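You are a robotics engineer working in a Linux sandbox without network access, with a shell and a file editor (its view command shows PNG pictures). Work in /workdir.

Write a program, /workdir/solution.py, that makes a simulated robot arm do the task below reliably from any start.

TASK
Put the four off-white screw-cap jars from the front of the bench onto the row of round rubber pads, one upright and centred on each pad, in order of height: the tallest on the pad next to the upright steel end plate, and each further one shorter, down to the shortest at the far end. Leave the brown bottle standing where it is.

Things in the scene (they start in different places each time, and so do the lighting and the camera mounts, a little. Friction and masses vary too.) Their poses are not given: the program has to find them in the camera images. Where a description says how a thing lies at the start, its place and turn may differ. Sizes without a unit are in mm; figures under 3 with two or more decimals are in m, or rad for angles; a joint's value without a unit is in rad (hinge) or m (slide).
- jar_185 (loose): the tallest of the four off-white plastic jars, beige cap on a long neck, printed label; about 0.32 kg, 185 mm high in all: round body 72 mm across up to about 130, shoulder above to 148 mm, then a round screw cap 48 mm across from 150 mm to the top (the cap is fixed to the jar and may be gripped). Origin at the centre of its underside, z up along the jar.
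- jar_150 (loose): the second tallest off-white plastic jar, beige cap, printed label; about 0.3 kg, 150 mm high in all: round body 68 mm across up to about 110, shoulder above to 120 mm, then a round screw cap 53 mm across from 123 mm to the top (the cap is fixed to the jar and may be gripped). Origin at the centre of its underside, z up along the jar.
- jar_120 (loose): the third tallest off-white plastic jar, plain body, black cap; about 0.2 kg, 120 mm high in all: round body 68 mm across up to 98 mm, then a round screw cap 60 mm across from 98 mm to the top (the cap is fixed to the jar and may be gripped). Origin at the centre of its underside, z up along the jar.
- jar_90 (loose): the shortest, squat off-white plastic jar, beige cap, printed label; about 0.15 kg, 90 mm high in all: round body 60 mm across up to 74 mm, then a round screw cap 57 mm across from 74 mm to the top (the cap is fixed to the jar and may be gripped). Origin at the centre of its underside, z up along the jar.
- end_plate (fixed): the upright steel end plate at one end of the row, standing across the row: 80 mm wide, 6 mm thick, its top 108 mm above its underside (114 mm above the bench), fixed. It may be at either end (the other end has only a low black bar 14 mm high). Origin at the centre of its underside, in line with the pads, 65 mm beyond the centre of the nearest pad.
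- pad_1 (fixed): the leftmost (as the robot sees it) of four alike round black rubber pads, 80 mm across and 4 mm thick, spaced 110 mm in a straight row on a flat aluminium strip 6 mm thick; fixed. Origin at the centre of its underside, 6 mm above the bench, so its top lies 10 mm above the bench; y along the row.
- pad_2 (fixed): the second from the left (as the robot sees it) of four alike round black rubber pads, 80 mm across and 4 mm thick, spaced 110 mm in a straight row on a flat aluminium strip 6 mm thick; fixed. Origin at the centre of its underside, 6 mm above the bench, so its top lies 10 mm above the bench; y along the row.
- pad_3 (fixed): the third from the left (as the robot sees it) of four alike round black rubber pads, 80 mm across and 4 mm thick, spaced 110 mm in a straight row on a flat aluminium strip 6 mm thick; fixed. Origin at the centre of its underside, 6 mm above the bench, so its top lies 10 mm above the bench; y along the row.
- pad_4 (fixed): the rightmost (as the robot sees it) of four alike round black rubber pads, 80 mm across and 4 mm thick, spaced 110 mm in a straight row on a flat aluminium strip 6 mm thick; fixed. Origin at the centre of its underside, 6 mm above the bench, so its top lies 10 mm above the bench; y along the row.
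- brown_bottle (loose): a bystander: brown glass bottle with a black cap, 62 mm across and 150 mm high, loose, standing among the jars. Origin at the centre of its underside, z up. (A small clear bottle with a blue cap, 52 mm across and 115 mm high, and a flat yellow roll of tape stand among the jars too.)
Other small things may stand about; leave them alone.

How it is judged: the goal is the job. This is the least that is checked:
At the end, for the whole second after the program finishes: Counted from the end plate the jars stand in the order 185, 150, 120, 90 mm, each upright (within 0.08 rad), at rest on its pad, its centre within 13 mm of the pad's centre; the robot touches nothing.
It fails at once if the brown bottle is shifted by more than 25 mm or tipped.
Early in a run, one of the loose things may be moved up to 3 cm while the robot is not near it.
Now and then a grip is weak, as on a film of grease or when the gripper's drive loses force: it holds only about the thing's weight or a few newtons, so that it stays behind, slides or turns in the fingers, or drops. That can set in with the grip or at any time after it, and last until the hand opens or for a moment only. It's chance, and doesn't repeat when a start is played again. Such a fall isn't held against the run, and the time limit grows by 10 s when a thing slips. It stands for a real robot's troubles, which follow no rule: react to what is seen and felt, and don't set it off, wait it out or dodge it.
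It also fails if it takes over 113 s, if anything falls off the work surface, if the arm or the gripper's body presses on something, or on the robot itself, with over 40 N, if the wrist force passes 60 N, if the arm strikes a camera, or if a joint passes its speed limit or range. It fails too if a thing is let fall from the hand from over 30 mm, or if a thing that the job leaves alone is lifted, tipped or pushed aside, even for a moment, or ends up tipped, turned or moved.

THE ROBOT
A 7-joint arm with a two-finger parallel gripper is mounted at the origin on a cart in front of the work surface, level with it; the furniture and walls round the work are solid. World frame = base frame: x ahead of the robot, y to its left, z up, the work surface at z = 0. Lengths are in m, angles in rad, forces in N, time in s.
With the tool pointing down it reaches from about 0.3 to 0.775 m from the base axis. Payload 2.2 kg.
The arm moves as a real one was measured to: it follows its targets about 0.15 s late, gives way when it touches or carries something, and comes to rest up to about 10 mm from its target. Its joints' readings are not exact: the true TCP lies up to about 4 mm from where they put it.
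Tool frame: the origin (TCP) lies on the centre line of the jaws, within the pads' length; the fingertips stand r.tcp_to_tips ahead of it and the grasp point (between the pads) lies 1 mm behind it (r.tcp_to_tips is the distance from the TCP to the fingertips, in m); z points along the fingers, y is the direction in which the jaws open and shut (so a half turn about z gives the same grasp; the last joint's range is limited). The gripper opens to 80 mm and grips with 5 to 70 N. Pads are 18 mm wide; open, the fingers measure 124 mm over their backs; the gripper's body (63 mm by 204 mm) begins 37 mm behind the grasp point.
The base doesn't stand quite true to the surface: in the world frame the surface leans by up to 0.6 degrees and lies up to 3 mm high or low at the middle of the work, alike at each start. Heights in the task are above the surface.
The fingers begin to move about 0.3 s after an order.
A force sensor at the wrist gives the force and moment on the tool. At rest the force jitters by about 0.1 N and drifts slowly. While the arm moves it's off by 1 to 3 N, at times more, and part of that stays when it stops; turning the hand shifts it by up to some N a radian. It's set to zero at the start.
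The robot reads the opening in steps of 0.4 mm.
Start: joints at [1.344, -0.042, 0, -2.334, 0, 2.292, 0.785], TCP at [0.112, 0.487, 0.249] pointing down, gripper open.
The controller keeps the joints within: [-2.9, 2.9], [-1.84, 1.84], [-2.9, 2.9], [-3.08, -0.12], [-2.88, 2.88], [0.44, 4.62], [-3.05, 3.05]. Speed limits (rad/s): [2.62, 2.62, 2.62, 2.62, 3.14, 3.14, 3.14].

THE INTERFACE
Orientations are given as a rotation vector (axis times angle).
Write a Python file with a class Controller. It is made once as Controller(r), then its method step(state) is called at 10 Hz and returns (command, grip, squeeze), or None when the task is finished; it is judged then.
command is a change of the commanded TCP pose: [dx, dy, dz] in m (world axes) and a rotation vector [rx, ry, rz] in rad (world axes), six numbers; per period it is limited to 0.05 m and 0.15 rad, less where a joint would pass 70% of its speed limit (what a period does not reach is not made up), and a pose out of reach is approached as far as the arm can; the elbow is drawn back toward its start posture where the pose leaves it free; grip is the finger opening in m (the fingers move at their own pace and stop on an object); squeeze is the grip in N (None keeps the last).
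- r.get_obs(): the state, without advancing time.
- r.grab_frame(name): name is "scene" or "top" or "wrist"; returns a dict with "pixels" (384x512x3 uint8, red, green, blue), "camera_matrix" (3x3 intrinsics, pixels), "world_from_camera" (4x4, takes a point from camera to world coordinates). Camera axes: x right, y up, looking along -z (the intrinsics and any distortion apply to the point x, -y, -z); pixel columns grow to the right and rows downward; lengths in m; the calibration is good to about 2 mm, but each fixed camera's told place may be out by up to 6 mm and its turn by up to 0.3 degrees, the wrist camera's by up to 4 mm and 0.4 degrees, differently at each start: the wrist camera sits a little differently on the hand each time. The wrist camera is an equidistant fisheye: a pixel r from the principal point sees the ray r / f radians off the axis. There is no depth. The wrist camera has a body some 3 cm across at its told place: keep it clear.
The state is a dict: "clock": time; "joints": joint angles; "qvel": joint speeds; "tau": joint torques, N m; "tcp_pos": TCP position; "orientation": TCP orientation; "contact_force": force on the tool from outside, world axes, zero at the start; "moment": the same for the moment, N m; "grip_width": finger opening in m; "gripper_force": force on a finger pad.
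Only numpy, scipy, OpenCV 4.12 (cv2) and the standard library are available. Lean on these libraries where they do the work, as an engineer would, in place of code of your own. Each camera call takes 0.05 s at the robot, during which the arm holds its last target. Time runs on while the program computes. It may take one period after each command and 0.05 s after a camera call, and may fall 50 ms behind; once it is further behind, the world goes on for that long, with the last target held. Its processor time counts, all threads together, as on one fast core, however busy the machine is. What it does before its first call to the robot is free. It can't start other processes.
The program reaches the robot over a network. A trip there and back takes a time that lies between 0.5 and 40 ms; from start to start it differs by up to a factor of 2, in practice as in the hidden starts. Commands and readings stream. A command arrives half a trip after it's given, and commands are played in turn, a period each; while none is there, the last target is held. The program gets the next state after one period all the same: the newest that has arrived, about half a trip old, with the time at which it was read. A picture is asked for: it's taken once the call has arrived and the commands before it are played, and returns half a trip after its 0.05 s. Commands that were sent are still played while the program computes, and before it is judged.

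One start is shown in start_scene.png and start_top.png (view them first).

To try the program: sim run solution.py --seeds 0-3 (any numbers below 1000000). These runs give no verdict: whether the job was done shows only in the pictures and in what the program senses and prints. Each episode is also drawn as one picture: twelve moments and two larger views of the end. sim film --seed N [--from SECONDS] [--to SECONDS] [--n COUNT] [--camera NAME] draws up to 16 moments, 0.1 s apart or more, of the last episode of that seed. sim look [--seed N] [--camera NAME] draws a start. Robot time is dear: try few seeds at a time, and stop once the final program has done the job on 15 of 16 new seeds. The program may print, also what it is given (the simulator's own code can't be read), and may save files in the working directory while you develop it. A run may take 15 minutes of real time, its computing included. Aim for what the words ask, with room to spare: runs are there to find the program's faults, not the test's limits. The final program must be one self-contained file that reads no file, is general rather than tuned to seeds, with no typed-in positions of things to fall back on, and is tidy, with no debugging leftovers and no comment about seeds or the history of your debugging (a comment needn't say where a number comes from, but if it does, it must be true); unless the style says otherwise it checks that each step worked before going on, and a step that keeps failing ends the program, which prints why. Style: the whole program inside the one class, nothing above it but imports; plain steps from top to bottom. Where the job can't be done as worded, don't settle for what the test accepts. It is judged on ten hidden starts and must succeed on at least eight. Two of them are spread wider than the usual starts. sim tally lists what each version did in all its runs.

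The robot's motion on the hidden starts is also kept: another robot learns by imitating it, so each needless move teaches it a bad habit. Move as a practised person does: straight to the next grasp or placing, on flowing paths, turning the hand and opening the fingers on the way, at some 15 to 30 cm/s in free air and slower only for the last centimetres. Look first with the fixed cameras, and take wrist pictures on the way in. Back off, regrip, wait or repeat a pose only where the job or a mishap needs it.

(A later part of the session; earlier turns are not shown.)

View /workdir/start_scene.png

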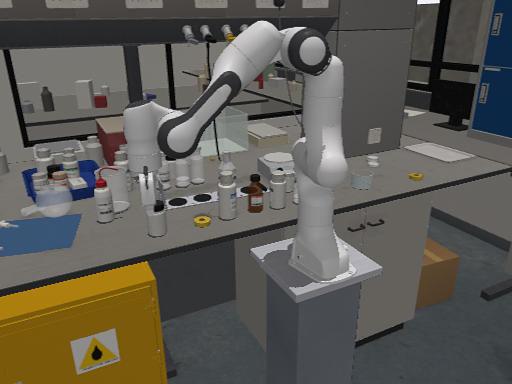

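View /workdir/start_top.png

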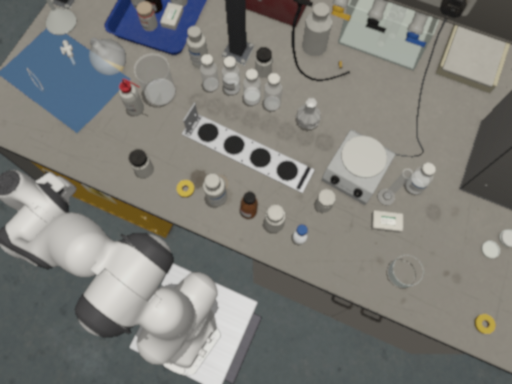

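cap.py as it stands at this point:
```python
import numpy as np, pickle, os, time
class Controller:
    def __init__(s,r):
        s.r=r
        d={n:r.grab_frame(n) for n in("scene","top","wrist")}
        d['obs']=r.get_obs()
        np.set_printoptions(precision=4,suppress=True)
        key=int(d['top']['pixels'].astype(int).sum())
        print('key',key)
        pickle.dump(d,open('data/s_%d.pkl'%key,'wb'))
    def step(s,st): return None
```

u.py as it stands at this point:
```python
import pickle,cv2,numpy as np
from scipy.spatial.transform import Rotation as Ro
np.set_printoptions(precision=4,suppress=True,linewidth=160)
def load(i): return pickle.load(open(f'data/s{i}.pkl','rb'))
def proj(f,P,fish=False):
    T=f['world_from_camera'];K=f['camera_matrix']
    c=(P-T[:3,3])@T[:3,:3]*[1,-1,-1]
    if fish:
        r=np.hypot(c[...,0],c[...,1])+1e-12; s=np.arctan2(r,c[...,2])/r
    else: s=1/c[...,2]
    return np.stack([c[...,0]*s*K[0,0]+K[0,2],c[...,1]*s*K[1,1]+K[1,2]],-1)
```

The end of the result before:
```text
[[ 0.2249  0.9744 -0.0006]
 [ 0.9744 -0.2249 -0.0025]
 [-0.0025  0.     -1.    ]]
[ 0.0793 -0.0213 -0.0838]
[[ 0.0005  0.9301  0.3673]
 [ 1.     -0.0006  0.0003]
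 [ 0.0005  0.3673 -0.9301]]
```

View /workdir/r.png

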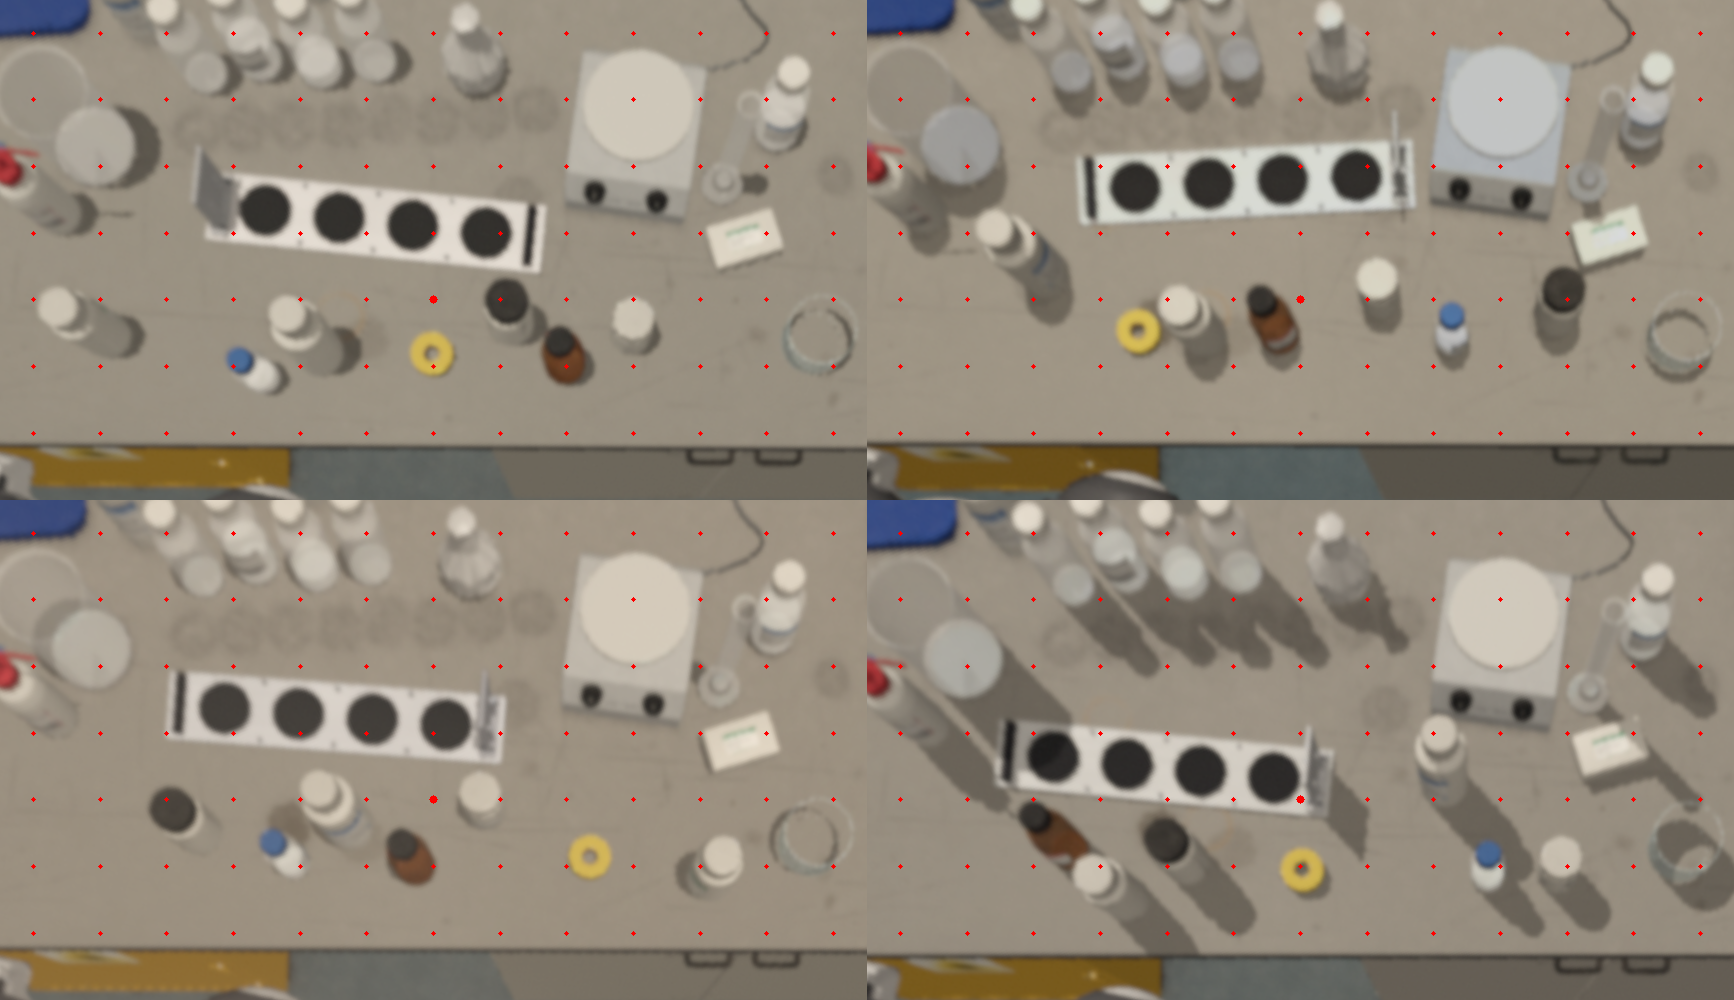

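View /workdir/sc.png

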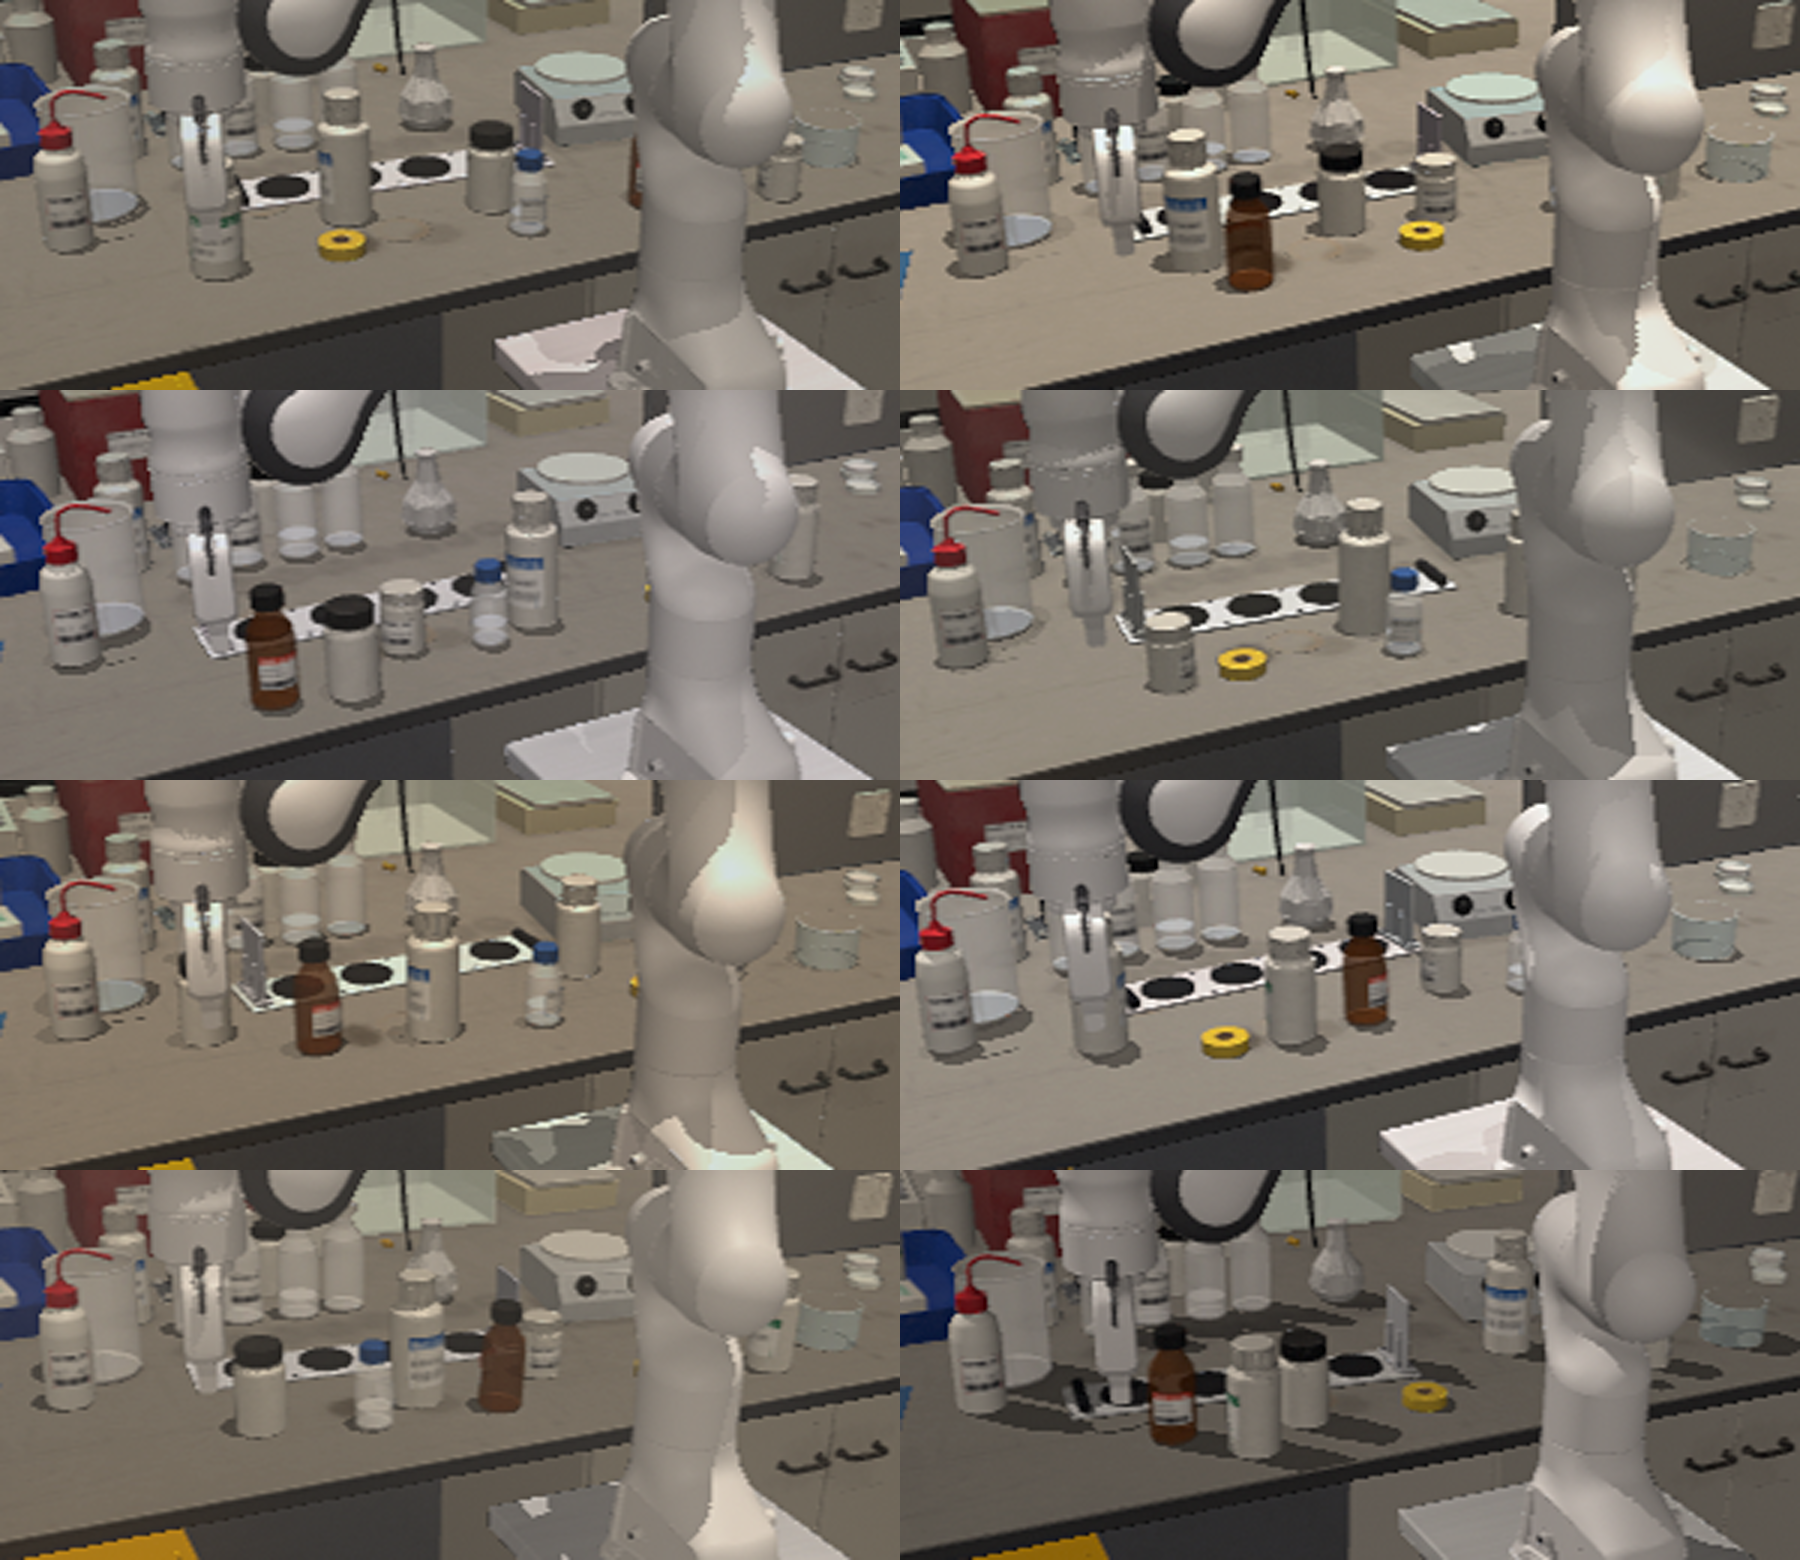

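```bash
cd /workdir; cat > fly.py <<'E'
import numpy as np, pickle
from scipy.spatial.transform import Rotation as Ro
class Controller:
    def __init__(s,r):
        s.r=r; s.g=s.job(); s.log=[]; s.fr=[]
    def step(s,st):
        s.st=st
        return next(s.g,None)
    def pic(s,tag):
        f=s.r.grab_frame('wrist'); f['tag']=tag; f['before']=s.st; f['after']=s.r.get_obs(); s.fr.append(f)
    def job(s):
        c=np.r_[s.st['tcp_pos'],1.344]
        for g,T in (([.43,.42,.25,1.57],1.8),([.44,.46,.19,1.57],.8),([.44,.4,.25,1.57],.8),([.42,.16,.25,.8],1.5),([.62,.1,.2,1.57],1.6),([.62,.03,.12,1.57],1.),([.6,-.1,.24,0.8],1.5),([.46,-.3,.2,0],1.6)):
            a=c.copy(); n=int(T*10)
            for i in range(1,n+9):
                u=min(1,i/n); u=u*u*(3-2*u); p=a+(np.array(g)-a)*u; d=p-c; c=p
                if i==int(n*.7): s.pic('mov')
                s.log.append((s.st,c.copy()))
                yield np.r_[d[:3],0,0,d[3]],.08,None
            s.pic('still')
        for i in range(20):
            s.log.append((s.st,c.copy())); yield np.zeros(6),.05 if i<10 else .08,None
        pickle.dump((s.log,s.fr),open('data/fly.pkl','wb'))
E
sim run fly.py --seeds 0
sim run cap.py --seeds 12-39 > o.txt; python3 - <<'E'
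import re,os
t=open('o.txt').read()
for s,k in re.findall(r'seed (\d+):.*?key (\d+)',t,re.S): os.rename(f'data/s_{k}.pkl',f'data/s{s}.pkl')
from u import *
log,fr=pickle.load(open('data/fly.pkl','rb'))
for k,(st,c) in enumerate(log):
    R=Ro.from_rotvec(st['orientation']).as_matrix()
    if k%2==0 or k>len(log)-21: print('%.2f'%st['clock'],c,((st['tcp_pos']-c[:3])*1e3).round(1),R[:2,2].round(3),round(np.arctan2(R[1,0],R[0,0])-c[3],3),st['contact_force'].round(1),round(st['grip_width'],4))
for f in fr:
    o=[]
    for k in('before','after'):
        R=Ro.from_rotvec(f[k]['orientation']).as_matrix(); o+=[f[k]['clock'],R.T@(f['world_from_camera'][:3,3]-f[k]['tcp_pos'])]
    print(f['tag'],*o)
ims=[f['pixels'][...,::-1] for f in fr]
cv2.imwrite('w.png',np.vstack([np.hstack(ims[i:i+4]) for i in (0,4,8,12)]))
E
```

View /workdir/w.png

```text
seed 0: ran (21.64 s)
  peaks (forces smoothed over 0.04 s; joint_speed as a share of its limit): {'wrist_N': 2.33, 'joint_speed': 0.31}
seed 0 drawn, picture: /workdir/pics/film_13_0.png
1 run
0.00 [0.115  0.4854 0.2483 1.346 ] [-2.8  0.6 -0. ] [-0.001 -0.002] -0.002 [0. 0. 0.] 0.0805
0.18 [0.1357 0.4811 0.2484 1.3607] [-23.3   4.8  -0.1] [-0.001 -0.002] -0.017 [-0.3  0.5  0.2] 0.0805
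0.38 [0.1721 0.4735 0.2486 1.3866] [-48.7   9.7  -0.3] [-0.001 -0.002] -0.048 [-2.1  0.6  1. ] 0.0801
0.58 [0.219  0.4638 0.2489 1.42  ] [-62.9  10.   -0.5] [-0.003 -0.001] -0.071 [-2.5  0.4 -1.2] 0.0801
0.78 [0.2711 0.453  0.2491 1.457 ] [-71.7   9.2   1.7] [-0.001  0.005] -0.083 [-2.1  0.   0.4] 0.0801
0.98 [0.3232 0.4422 0.2494 1.494 ] [-73.3   8.6   2.4] [0.005 0.011] -0.086 [-1.6 -0.9 -1.3] 0.0801
1.27 [0.37   0.4324 0.2497 1.5274] [-48.1   3.5   1.6] [0.023 0.013] -0.066 [ 2.  -0.5  0.1] 0.0801
1.47 [0.4065 0.4249 0.2499 1.5533] [-56.9   7.6   0.9] [0.03 0.01] -0.06 [-1.4  0.8 -0.5] 0.0801
1.67 [0.4272 0.4206 0.25   1.568 ] [-33.5  -0.2   2.4] [0.033 0.009] -0.049 [ 1.3 -1.2  0.3] 0.0801
1.87 [0.43 0.42 0.25 1.57] [-8.8 -4.2  0.9] [0.031 0.005] -0.028 [ 0.6 -0.2  0.1] 0.0801
2.07 [0.43 0.42 0.25 1.57] [ 0.7 -3.7 -0.2] [0.029 0.   ] -0.016 [ 0.1 -0.3 -0.4] 0.0801
2.27 [0.43 0.42 0.25 1.57] [-0.6 -1.7 -0. ] [0.025 0.001] -0.011 [-0.8  0.3  0.2] 0.0801
2.47 [0.43 0.42 0.25 1.57] [-0.5 -1.7 -0.2] [0.023 0.002] -0.012 [-0.5  0.3 -0.1] 0.0801
2.67 [0.4304 0.4217 0.2474 1.57  ] [-1.  -3.2  2.3] [0.021 0.004] -0.012 [-0.6  0.1 -0.1] 0.0801
2.95 [0.4332 0.4327 0.231  1.57  ] [ -4.  -13.7  18.5] [0.019 0.006] -0.011 [-0.3  0.1  0.1] 0.0801
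3.15 [0.4368 0.4473 0.209  1.57  ] [ -9.6 -24.9  32.9] [ 0.011 -0.001] -0.005 [-0.3 -0.2  0.1] 0.0801
3.43 [0.4396 0.4583 0.1926 1.57  ] [ -9.8 -22.3  23.9] [-0.    -0.019] 0.009 [-0.6  0.1  0.8] 0.0801
3.63 [0.44 0.46 0.19 1.57] [ -7.3 -13.2  10.8] [ 0.001 -0.02 ] 0.016 [-1.5 -0.  -1.7] 0.0801
3.83 [0.44 0.46 0.19 1.57] [-4.6 -5.9 -0.5] [-0.    -0.022] 0.016 [-0.4  0.1 -0.5] 0.0801
4.03 [0.44 0.46 0.19 1.57] [-2.2 -4.7  0.8] [ 0.001 -0.017] 0.014 [-0.9  0.4  0.4] 0.0801
4.23 [0.44 0.46 0.19 1.57] [-2.4 -4.3  0.9] [-0.001 -0.015] 0.014 [-0.5 -0.  -0.1] 0.0801
4.43 [0.44   0.4574 0.1926 1.57  ] [-2.6 -1.5 -1.8] [-0.002 -0.014] 0.013 [-0.8  0.3 -0.1] 0.0801
4.71 [0.44  0.441 0.209 1.57 ] [ -2.4  14.7 -18.3] [-0.004 -0.013] 0.012 [-0.9  0.   0. ] 0.0801
4.91 [0.44  0.419 0.231 1.57 ] [  3.3  32.8 -35.2] [ 0.001 -0.006] 0.001 [ 0.4  0.4 -0.6] 0.0801
5.19 [0.44   0.4026 0.2474 1.57  ] [  7.6  29.5 -25.6] [0.007 0.007] -0.019 [-1.  -1.1 -0.5] 0.0801
5.39 [0.44 0.4  0.25 1.57] [  6.4  15.9 -11.7] [0.003 0.009] -0.021 [-1.1  0.9 -0.7] 0.0801
5.59 [0.44 0.4  0.25 1.57] [ 4.8  4.7 -0.5] [0.002 0.013] -0.022 [-1.1 -0.   0.9] 0.0801
5.79 [0.44 0.4  0.25 1.57] [ 2.   3.9 -2.2] [-0.002  0.01 ] -0.02 [-0.4 -0.3  0.3] 0.0801
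5.99 [0.44 0.4  0.25 1.57] [ 1.7  4.  -2.4] [-0.002  0.01 ] -0.019 [-0.3  0.6 -0.2] 0.0801
6.19 [0.4397 0.3969 0.25   1.5602] [ 1.9  7.  -2.4] [-0.002  0.01 ] -0.008 [-0.5  0.2 -0.3] 0.0801
6.47 [0.4379 0.375  0.25   1.4899] [ 4.  28.5 -2.6] [-0.003  0.01 ] 0.061 [-0.9  0.8  0.4] 0.0801
6.67 [0.4348 0.3378 0.25   1.3704] [ 8.5 54.3 -5.2] [-0.01   0.004] 0.161 [-0.1  0.6  0.4] 0.0801
6.88 [0.431  0.292  0.25   1.2234] [12.1 67.6 -5.3] [-0.024 -0.005] 0.222 [ 0.8 -0.   1.7] 0.0801
7.08 [0.427  0.2445 0.25   1.071 ] [12.3 69.5 -3.6] [-0.037 -0.013] 0.244 [0.  0.1 1.1] 0.0801
7.36 [0.4235 0.2021 0.25   0.9351] [ 9. 46. -3.] [-0.04 -0.01] 0.181 [ 1.4 -2.8  0.4] 0.0801
7.56 [0.421  0.1717 0.25   0.8374] [ 6.  50.8 -2.9] [-0.038 -0.008] 0.179 [ 1.   1.6 -0.7] 0.0801
7.76 [0.42 0.16 0.25 0.8 ] [ 5.7 23.1 -3.9] [-0.04  -0.006] 0.1 [ 0.5 -0.5  0.7] 0.0801
7.96 [0.42 0.16 0.25 0.8 ] [ 1.5  3.7 -2.2] [-0.036  0.   ] 0.029 [ 0.7 -0.8 -0.1] 0.0801
8.16 [0.42 0.16 0.25 0.8 ] [-0.3  1.8 -1.8] [-0.032  0.003] 0.011 [ 1.  -0.5 -0.1] 0.0801
8.36 [0.42 0.16 0.25 0.8 ] [-0.5  2.5 -1.9] [-0.031  0.002] 0.009 [ 1.  -0.8  0. ] 0.0801
8.56 [0.42 0.16 0.25 0.8 ] [-0.3  2.  -1.8] [-0.03   0.001] 0.008 [ 1.3 -0.4  0.1] 0.0801
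8.84 [0.4286 0.1574 0.2479 0.8331] [-8.9  4.4  0.4] [-0.029 -0.001] -0.025 [ 1.1 -0.4 -0. ] 0.0801
9.04 [0.4512 0.1506 0.2422 0.9203] [-30.   10.    6.5] [-0.024 -0.   ] -0.114 [ 0.6 -0.4  0.4] 0.0801
9.24 [0.4833 0.141  0.2342 1.0436] [-51.8  12.9  14.5] [-0.009  0.004] -0.191 [ 0.3 -0.1 -0.4] 0.0801
9.44 [0.52  0.13  0.225 1.185] [-61.6  13.2  18.4] [ 0.001 -0.002] -0.232 [0.2 0.5 2.2] 0.0801
9.64 [0.5567 0.119  0.2158 1.3264] [-62.5  12.2  17.9] [ 0.005 -0.012] -0.242 [ 2.9 -1.9  0.9] 0.0801
9.93 [0.5887 0.1094 0.2078 1.4497] [-42.9   6.7  11.7] [ 0.009 -0.014] -0.18 [ 1.5  0.1 -1.2] 0.0801
10.12 [0.6114 0.1026 0.2021 1.5369] [-42.2   8.1  11.1] [ 0.016 -0.017] -0.17 [-0.1  1.2 -1.2] 0.0801
10.32 [0.62 0.1  0.2  1.57] [-22.8   1.4   7.5] [ 0.029 -0.017] -0.101 [ 0.8 -0.4 -0.1] 0.0801
10.53 [0.62 0.1  0.2  1.57] [-5.5 -2.2  0.3] [ 0.026 -0.018] -0.036 [ 0.1 -0.3  0.2] 0.0801
10.72 [0.62 0.1  0.2  1.57] [-1.7 -0.9 -0.4] [ 0.022 -0.015] -0.016 [-0.6 -0.3  0.2] 0.0801
10.93 [0.62 0.1  0.2  1.57] [-1.6 -0.1  0.1] [ 0.02  -0.013] -0.014 [-0.6  0.1 -0.2] 0.0801
11.12 [0.62 0.1  0.2  1.57] [-1.7 -0.  -0.1] [ 0.019 -0.01 ] -0.014 [-0.6 -0.  -0.1] 0.0801
11.41 [0.62   0.0927 0.1917 1.57  ] [-1.7  7.7  8.1] [ 0.019 -0.007] -0.014 [-0.5 -0.2 -0.1] 0.0801
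11.61 [0.62   0.0754 0.1718 1.57  ] [-1.6 22.3 26.5] [ 0.016 -0.007] -0.015 [-1.1  0.2  0.7] 0.0801
11.81 [0.62   0.0546 0.1482 1.57  ] [-4.1 27.6 35.2] [-0.008 -0.012] -0.017 [-1.4 -0.2  0.8] 0.0801
12.09 [0.62   0.0373 0.1283 1.57  ] [-4.8 15.4 21.8] [-0.022 -0.018] -0.016 [ 0.2 -0.8 -1.6] 0.0801
12.29 [0.62 0.03 0.12 1.57] [-4.4 13.  18.2] [-0.021 -0.019] -0.013 [-0.5  0.9 -0. ] 0.0801
12.49 [0.62 0.03 0.12 1.57] [-4.8 -0.9  3.5] [-0.022 -0.02 ] -0.013 [-0.9  0.6 -0.5] 0.0801
12.69 [0.62 0.03 0.12 1.57] [-4.2 -1.   0.4] [-0.019 -0.017] -0.011 [-0.8 -0.1 -0.3] 0.0801
12.89 [0.62 0.03 0.12 1.57] [-4.1  0.7  0.4] [-0.018 -0.015] -0.009 [-0.6  0.2  0. ] 0.0801
13.09 [0.62 0.03 0.12 1.57] [-4.   0.2  0.4] [-0.018 -0.013] -0.011 [-0.5  0.2  0. ] 0.0801
13.38 [0.619  0.0237 0.1258 1.5326] [-3.1  7.  -5.6] [-0.018 -0.01 ] 0.026 [-0.3  0.1 -0.1] 0.0801
13.57 [0.6165 0.0072 0.141  1.4349] [ -0.   20.9 -20.5] [-0.017 -0.01 ] 0.12 [-0.6  0.5 -0.7] 0.0801
13.78 [ 0.613  -0.0158  0.1622  1.299 ] [  7.1  30.8 -33.4] [-0.004 -0.009] 0.205 [-0.8 -0.1  0.6] 0.0801
13.97 [ 0.609  -0.0415  0.186   1.1466] [ 14.   33.3 -36.9] [ 0.014 -0.015] 0.249 [-1.8  0.2  2.9] 0.0801
14.18 [ 0.6052 -0.0663  0.2089  0.9996] [ 13.9  32.2 -35.4] [ 0.014 -0.017] 0.255 [-0.4  1.3  0.4] 0.0801
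14.46 [ 0.6021 -0.0865  0.2275  0.8801] [ 10.3  25.3 -26.8] [ 0.013 -0.016] 0.205 [ 0.5  0.3 -0.5] 0.0801
14.66 [ 0.6003 -0.0983  0.2385  0.8098] [  7.9  18.1 -23. ] [ 0.013 -0.019] 0.157 [-0.3 -0.7 -0.4] 0.0801
14.86 [ 0.6  -0.1   0.24  0.8 ] [ 3.7  2.7 -7.2] [ 0.015 -0.016] 0.069 [-0.  -1.4 -0.5] 0.0801
15.06 [ 0.6  -0.1   0.24  0.8 ] [ 1.9 -0.9 -2.7] [ 0.014 -0.014] 0.025 [ 0.9 -0.1 -0. ] 0.0801
15.26 [ 0.6  -0.1   0.24  0.8 ] [ 1.7 -0.3 -2.9] [ 0.012 -0.013] 0.016 [ 0.9 -0.5  0. ] 0.0801
15.46 [ 0.6  -0.1   0.24  0.8 ] [ 1.8  0.1 -3.1] [ 0.012 -0.011] 0.014 [ 1.3 -0.2  0.3] 0.0801
15.66 [ 0.5984 -0.1022  0.2396  0.791 ] [ 3.3  2.6 -2.9] [ 0.012 -0.008] 0.022 [ 1.5 -0.6 -0.4] 0.0801
15.94 [ 0.5871 -0.1185  0.2363  0.7262] [14.6 18.5  0.1] [ 0.013 -0.005] 0.083 [ 1.2  0.2 -0.2] 0.0801
16.14 [ 0.5675 -0.1464  0.2307  0.6145] [30.6 36.1  3.8] [ 0.008 -0.004] 0.16 [ 2.5  0.4 -0. ] 0.0801
16.34 [ 0.5431 -0.1813  0.2237  0.4746] [38.5 45.4  4.1] [-0.011 -0.   ] 0.215 [ 2.8 -1.4 -0.3] 0.0801
16.54 [ 0.5169 -0.2187  0.2163  0.3254] [39.1 48.3  6.4] [-0.029  0.004] 0.241 [ 0.5 -0.4 -0.3] 0.0801
16.74 [ 0.4925 -0.2536  0.2093  0.1855] [36.1 45.9  6.3] [-0.032  0.004] 0.238 [ 1.7 -0.4  0.1] 0.0801
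17.02 [ 0.4729 -0.2815  0.2037  0.0738] [26.8 35.7  4.2] [-0.03   0.003] 0.189 [ 1.9 -0.6  1.4] 0.0801
17.23 [ 0.4616 -0.2978  0.2004  0.009 ] [19.1 25.8  2.1] [-0.031  0.002] 0.144 [ 2.3 -2.3 -1. ] 0.0801
17.43 [ 0.46 -0.3   0.2   0.  ] [ 3.   4.  -1.7] [-0.031  0.001] 0.063 [ 0.7 -2.2 -1.3] 0.0801
17.62 [ 0.46 -0.3   0.2   0.  ] [-1.2 -1.4 -2.8] [-0.03   0.001] 0.025 [ 1.7 -1.9 -0.5] 0.0801
17.82 [ 0.46 -0.3   0.2   0.  ] [ 0.2  0.4 -3. ] [-0.029  0.002] 0.018 [ 2.3 -1.9 -0. ] 0.0801
18.02 [ 0.46 -0.3   0.2   0.  ] [ 0.2  0.3 -3.3] [-0.027  0.004] 0.016 [ 1.9 -2.   0.2] 0.0801
18.23 [ 0.46 -0.3   0.2   0.  ] [ 0.3  0.4 -3.3] [-0.026  0.007] 0.014 [ 1.8 -2.5  0. ] 0.0801
18.41 [ 0.46 -0.3   0.2   0.  ] [ 0.5  0.7 -3.3] [-0.024  0.009] 0.013 [ 2.  -2.1  0.1] 0.0801
18.51 [ 0.46 -0.3   0.2   0.  ] [ 0.6  0.7 -3.2] [-0.024  0.009] 0.013 [ 1.7 -2.   0.1] 0.0801
18.61 [ 0.46 -0.3   0.2   0.  ] [ 0.6  0.8 -3.3] [-0.023  0.01 ] 0.013 [ 1.6 -2.2  0.1] 0.0801
18.71 [ 0.46 -0.3   0.2   0.  ] [ 0.7  1.  -3.3] [-0.023  0.011] 0.012 [ 1.9 -1.9  0.2] 0.0767
18.81 [ 0.46 -0.3   0.2   0.  ] [ 0.8  1.1 -3.3] [-0.022  0.012] 0.012 [ 2.  -1.8  0.2] 0.0677
18.91 [ 0.46 -0.3   0.2   0.  ] [ 0.9  1.1 -3.3] [-0.021  0.013] 0.011 [ 2.  -2.1 -0. ] 0.0578
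19.01 [ 0.46 -0.3   0.2   0.  ] [ 0.9  1.3 -3.3] [-0.021  0.014] 0.011 [ 1.7 -2.2 -0.3] 0.051
19.11 [ 0.46 -0.3   0.2   0.  ] [ 1.   1.3 -3.3] [-0.02   0.015] 0.011 [ 1.9 -2.4  0.1] 0.0503
19.21 [ 0.46 -0.3   0.2   0.  ] [ 1.1  1.4 -3.3] [-0.019  0.016] 0.01 [ 1.8 -2.1 -0.1] 0.0499
19.31 [ 0.46 -0.3   0.2   0.  ] [ 1.2  1.5 -3.3] [-0.019  0.017] 0.01 [ 1.8 -2.1 -0.1] 0.0499
19.41 [ 0.46 -0.3   0.2   0.  ] [ 1.2  1.6 -3.3] [-0.018  0.017] 0.009 [ 1.7 -2.1 -0. ] 0.0499
19.51 [ 0.46 -0.3   0.2   0.  ] [ 1.3  1.7 -3.3] [-0.018  0.018] 0.009 [ 1.9 -2.3  0. ] 0.0499
19.61 [ 0.46 -0.3   0.2   0.  ] [ 1.3  1.8 -3.3] [-0.017  0.019] 0.009 [ 2.  -1.9 -0.3] 0.0499
19.71 [ 0.46 -0.3   0.2   0.  ] [ 1.4  1.9 -3.3] [-0.017  0.02 ] 0.008 [ 1.7 -2.   0.3] 0.0533
19.81 [ 0.46 -0.3   0.2   0.  ] [ 1.4  1.9 -3.3] [-0.016  0.02 ] 0.008 [ 2.2 -2.  -0.1] 0.0624
19.91 [ 0.46 -0.3   0.2   0.  ] [ 1.5  2.  -3.3] [-0.016  0.021] 0.008 [ 1.8 -2.1 -0. ] 0.0722
20.01 [ 0.46 -0.3   0.2   0.  ] [ 1.5  2.1 -3.3] [-0.016  0.021] 0.008 [ 1.7 -1.9 -0.1] 0.079
20.11 [ 0.46 -0.3   0.2   0.  ] [ 1.6  2.1 -3.3] [-0.015  0.022] 0.007 [ 2.2 -2.3  0.1] 0.0798
20.21 [ 0.46 -0.3   0.2   0.  ] [ 1.6  2.2 -3.3] [-0.015  0.023] 0.007 [ 1.8 -1.9  0. ] 0.0801
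mov 1.0833 [ 0.0785 -0.0128 -0.0837] 1.1667 [ 0.0806 -0.0337 -0.0839]
still 2.6667 [ 0.0793 -0.0213 -0.0838] 2.75 [ 0.0792 -0.0212 -0.0837]
mov 3.15 [ 0.0808 -0.0215 -0.0808] 3.2333 [ 0.0766 -0.021  -0.0889]
still 4.4333 [ 0.0793 -0.0212 -0.0838] 4.5083 [ 0.0793 -0.0213 -0.0838]
mov 4.9083 [ 0.0776 -0.0195 -0.0865] 4.9917 [ 0.0826 -0.0236 -0.0788]
still 6.1917 [ 0.0793 -0.0212 -0.0838] 6.275 [ 0.0793 -0.0212 -0.0838]
mov 7.175 [ 0.0718 -0.0173 -0.0836] 7.2583 [ 0.0902 -0.0279 -0.084 ]
still 8.6583 [ 0.0793 -0.0213 -0.0838] 8.7417 [ 0.0793 -0.0212 -0.0838]
mov 9.7417 [ 0.0797 -0.0166 -0.0821] 9.825 [ 0.0793 -0.0282 -0.0863]
still 11.225 [ 0.0793 -0.0212 -0.0838] 11.3083 [ 0.0792 -0.0212 -0.0837]
mov 11.9083 [ 0.0757 -0.021  -0.0795] 11.9917 [ 0.0846 -0.0216 -0.0902]
still 13.1917 [ 0.0793 -0.0212 -0.0838] 13.275 [ 0.0792 -0.0212 -0.0837]
mov 14.175 [ 0.0753 -0.0186 -0.0879] 14.2583 [ 0.0851 -0.0256 -0.0776]
still 15.6583 [ 0.0793 -0.0212 -0.0838] 15.7417 [ 0.0792 -0.0212 -0.0838]
mov 16.7417 [ 0.073  -0.0154 -0.0823] 16.825 [ 0.0881 -0.0304 -0.0859]
still 18.225 [ 0.0793 -0.0213 -0.0838] 18.3083 [ 0.0792 -0.0212 -0.0837]
```

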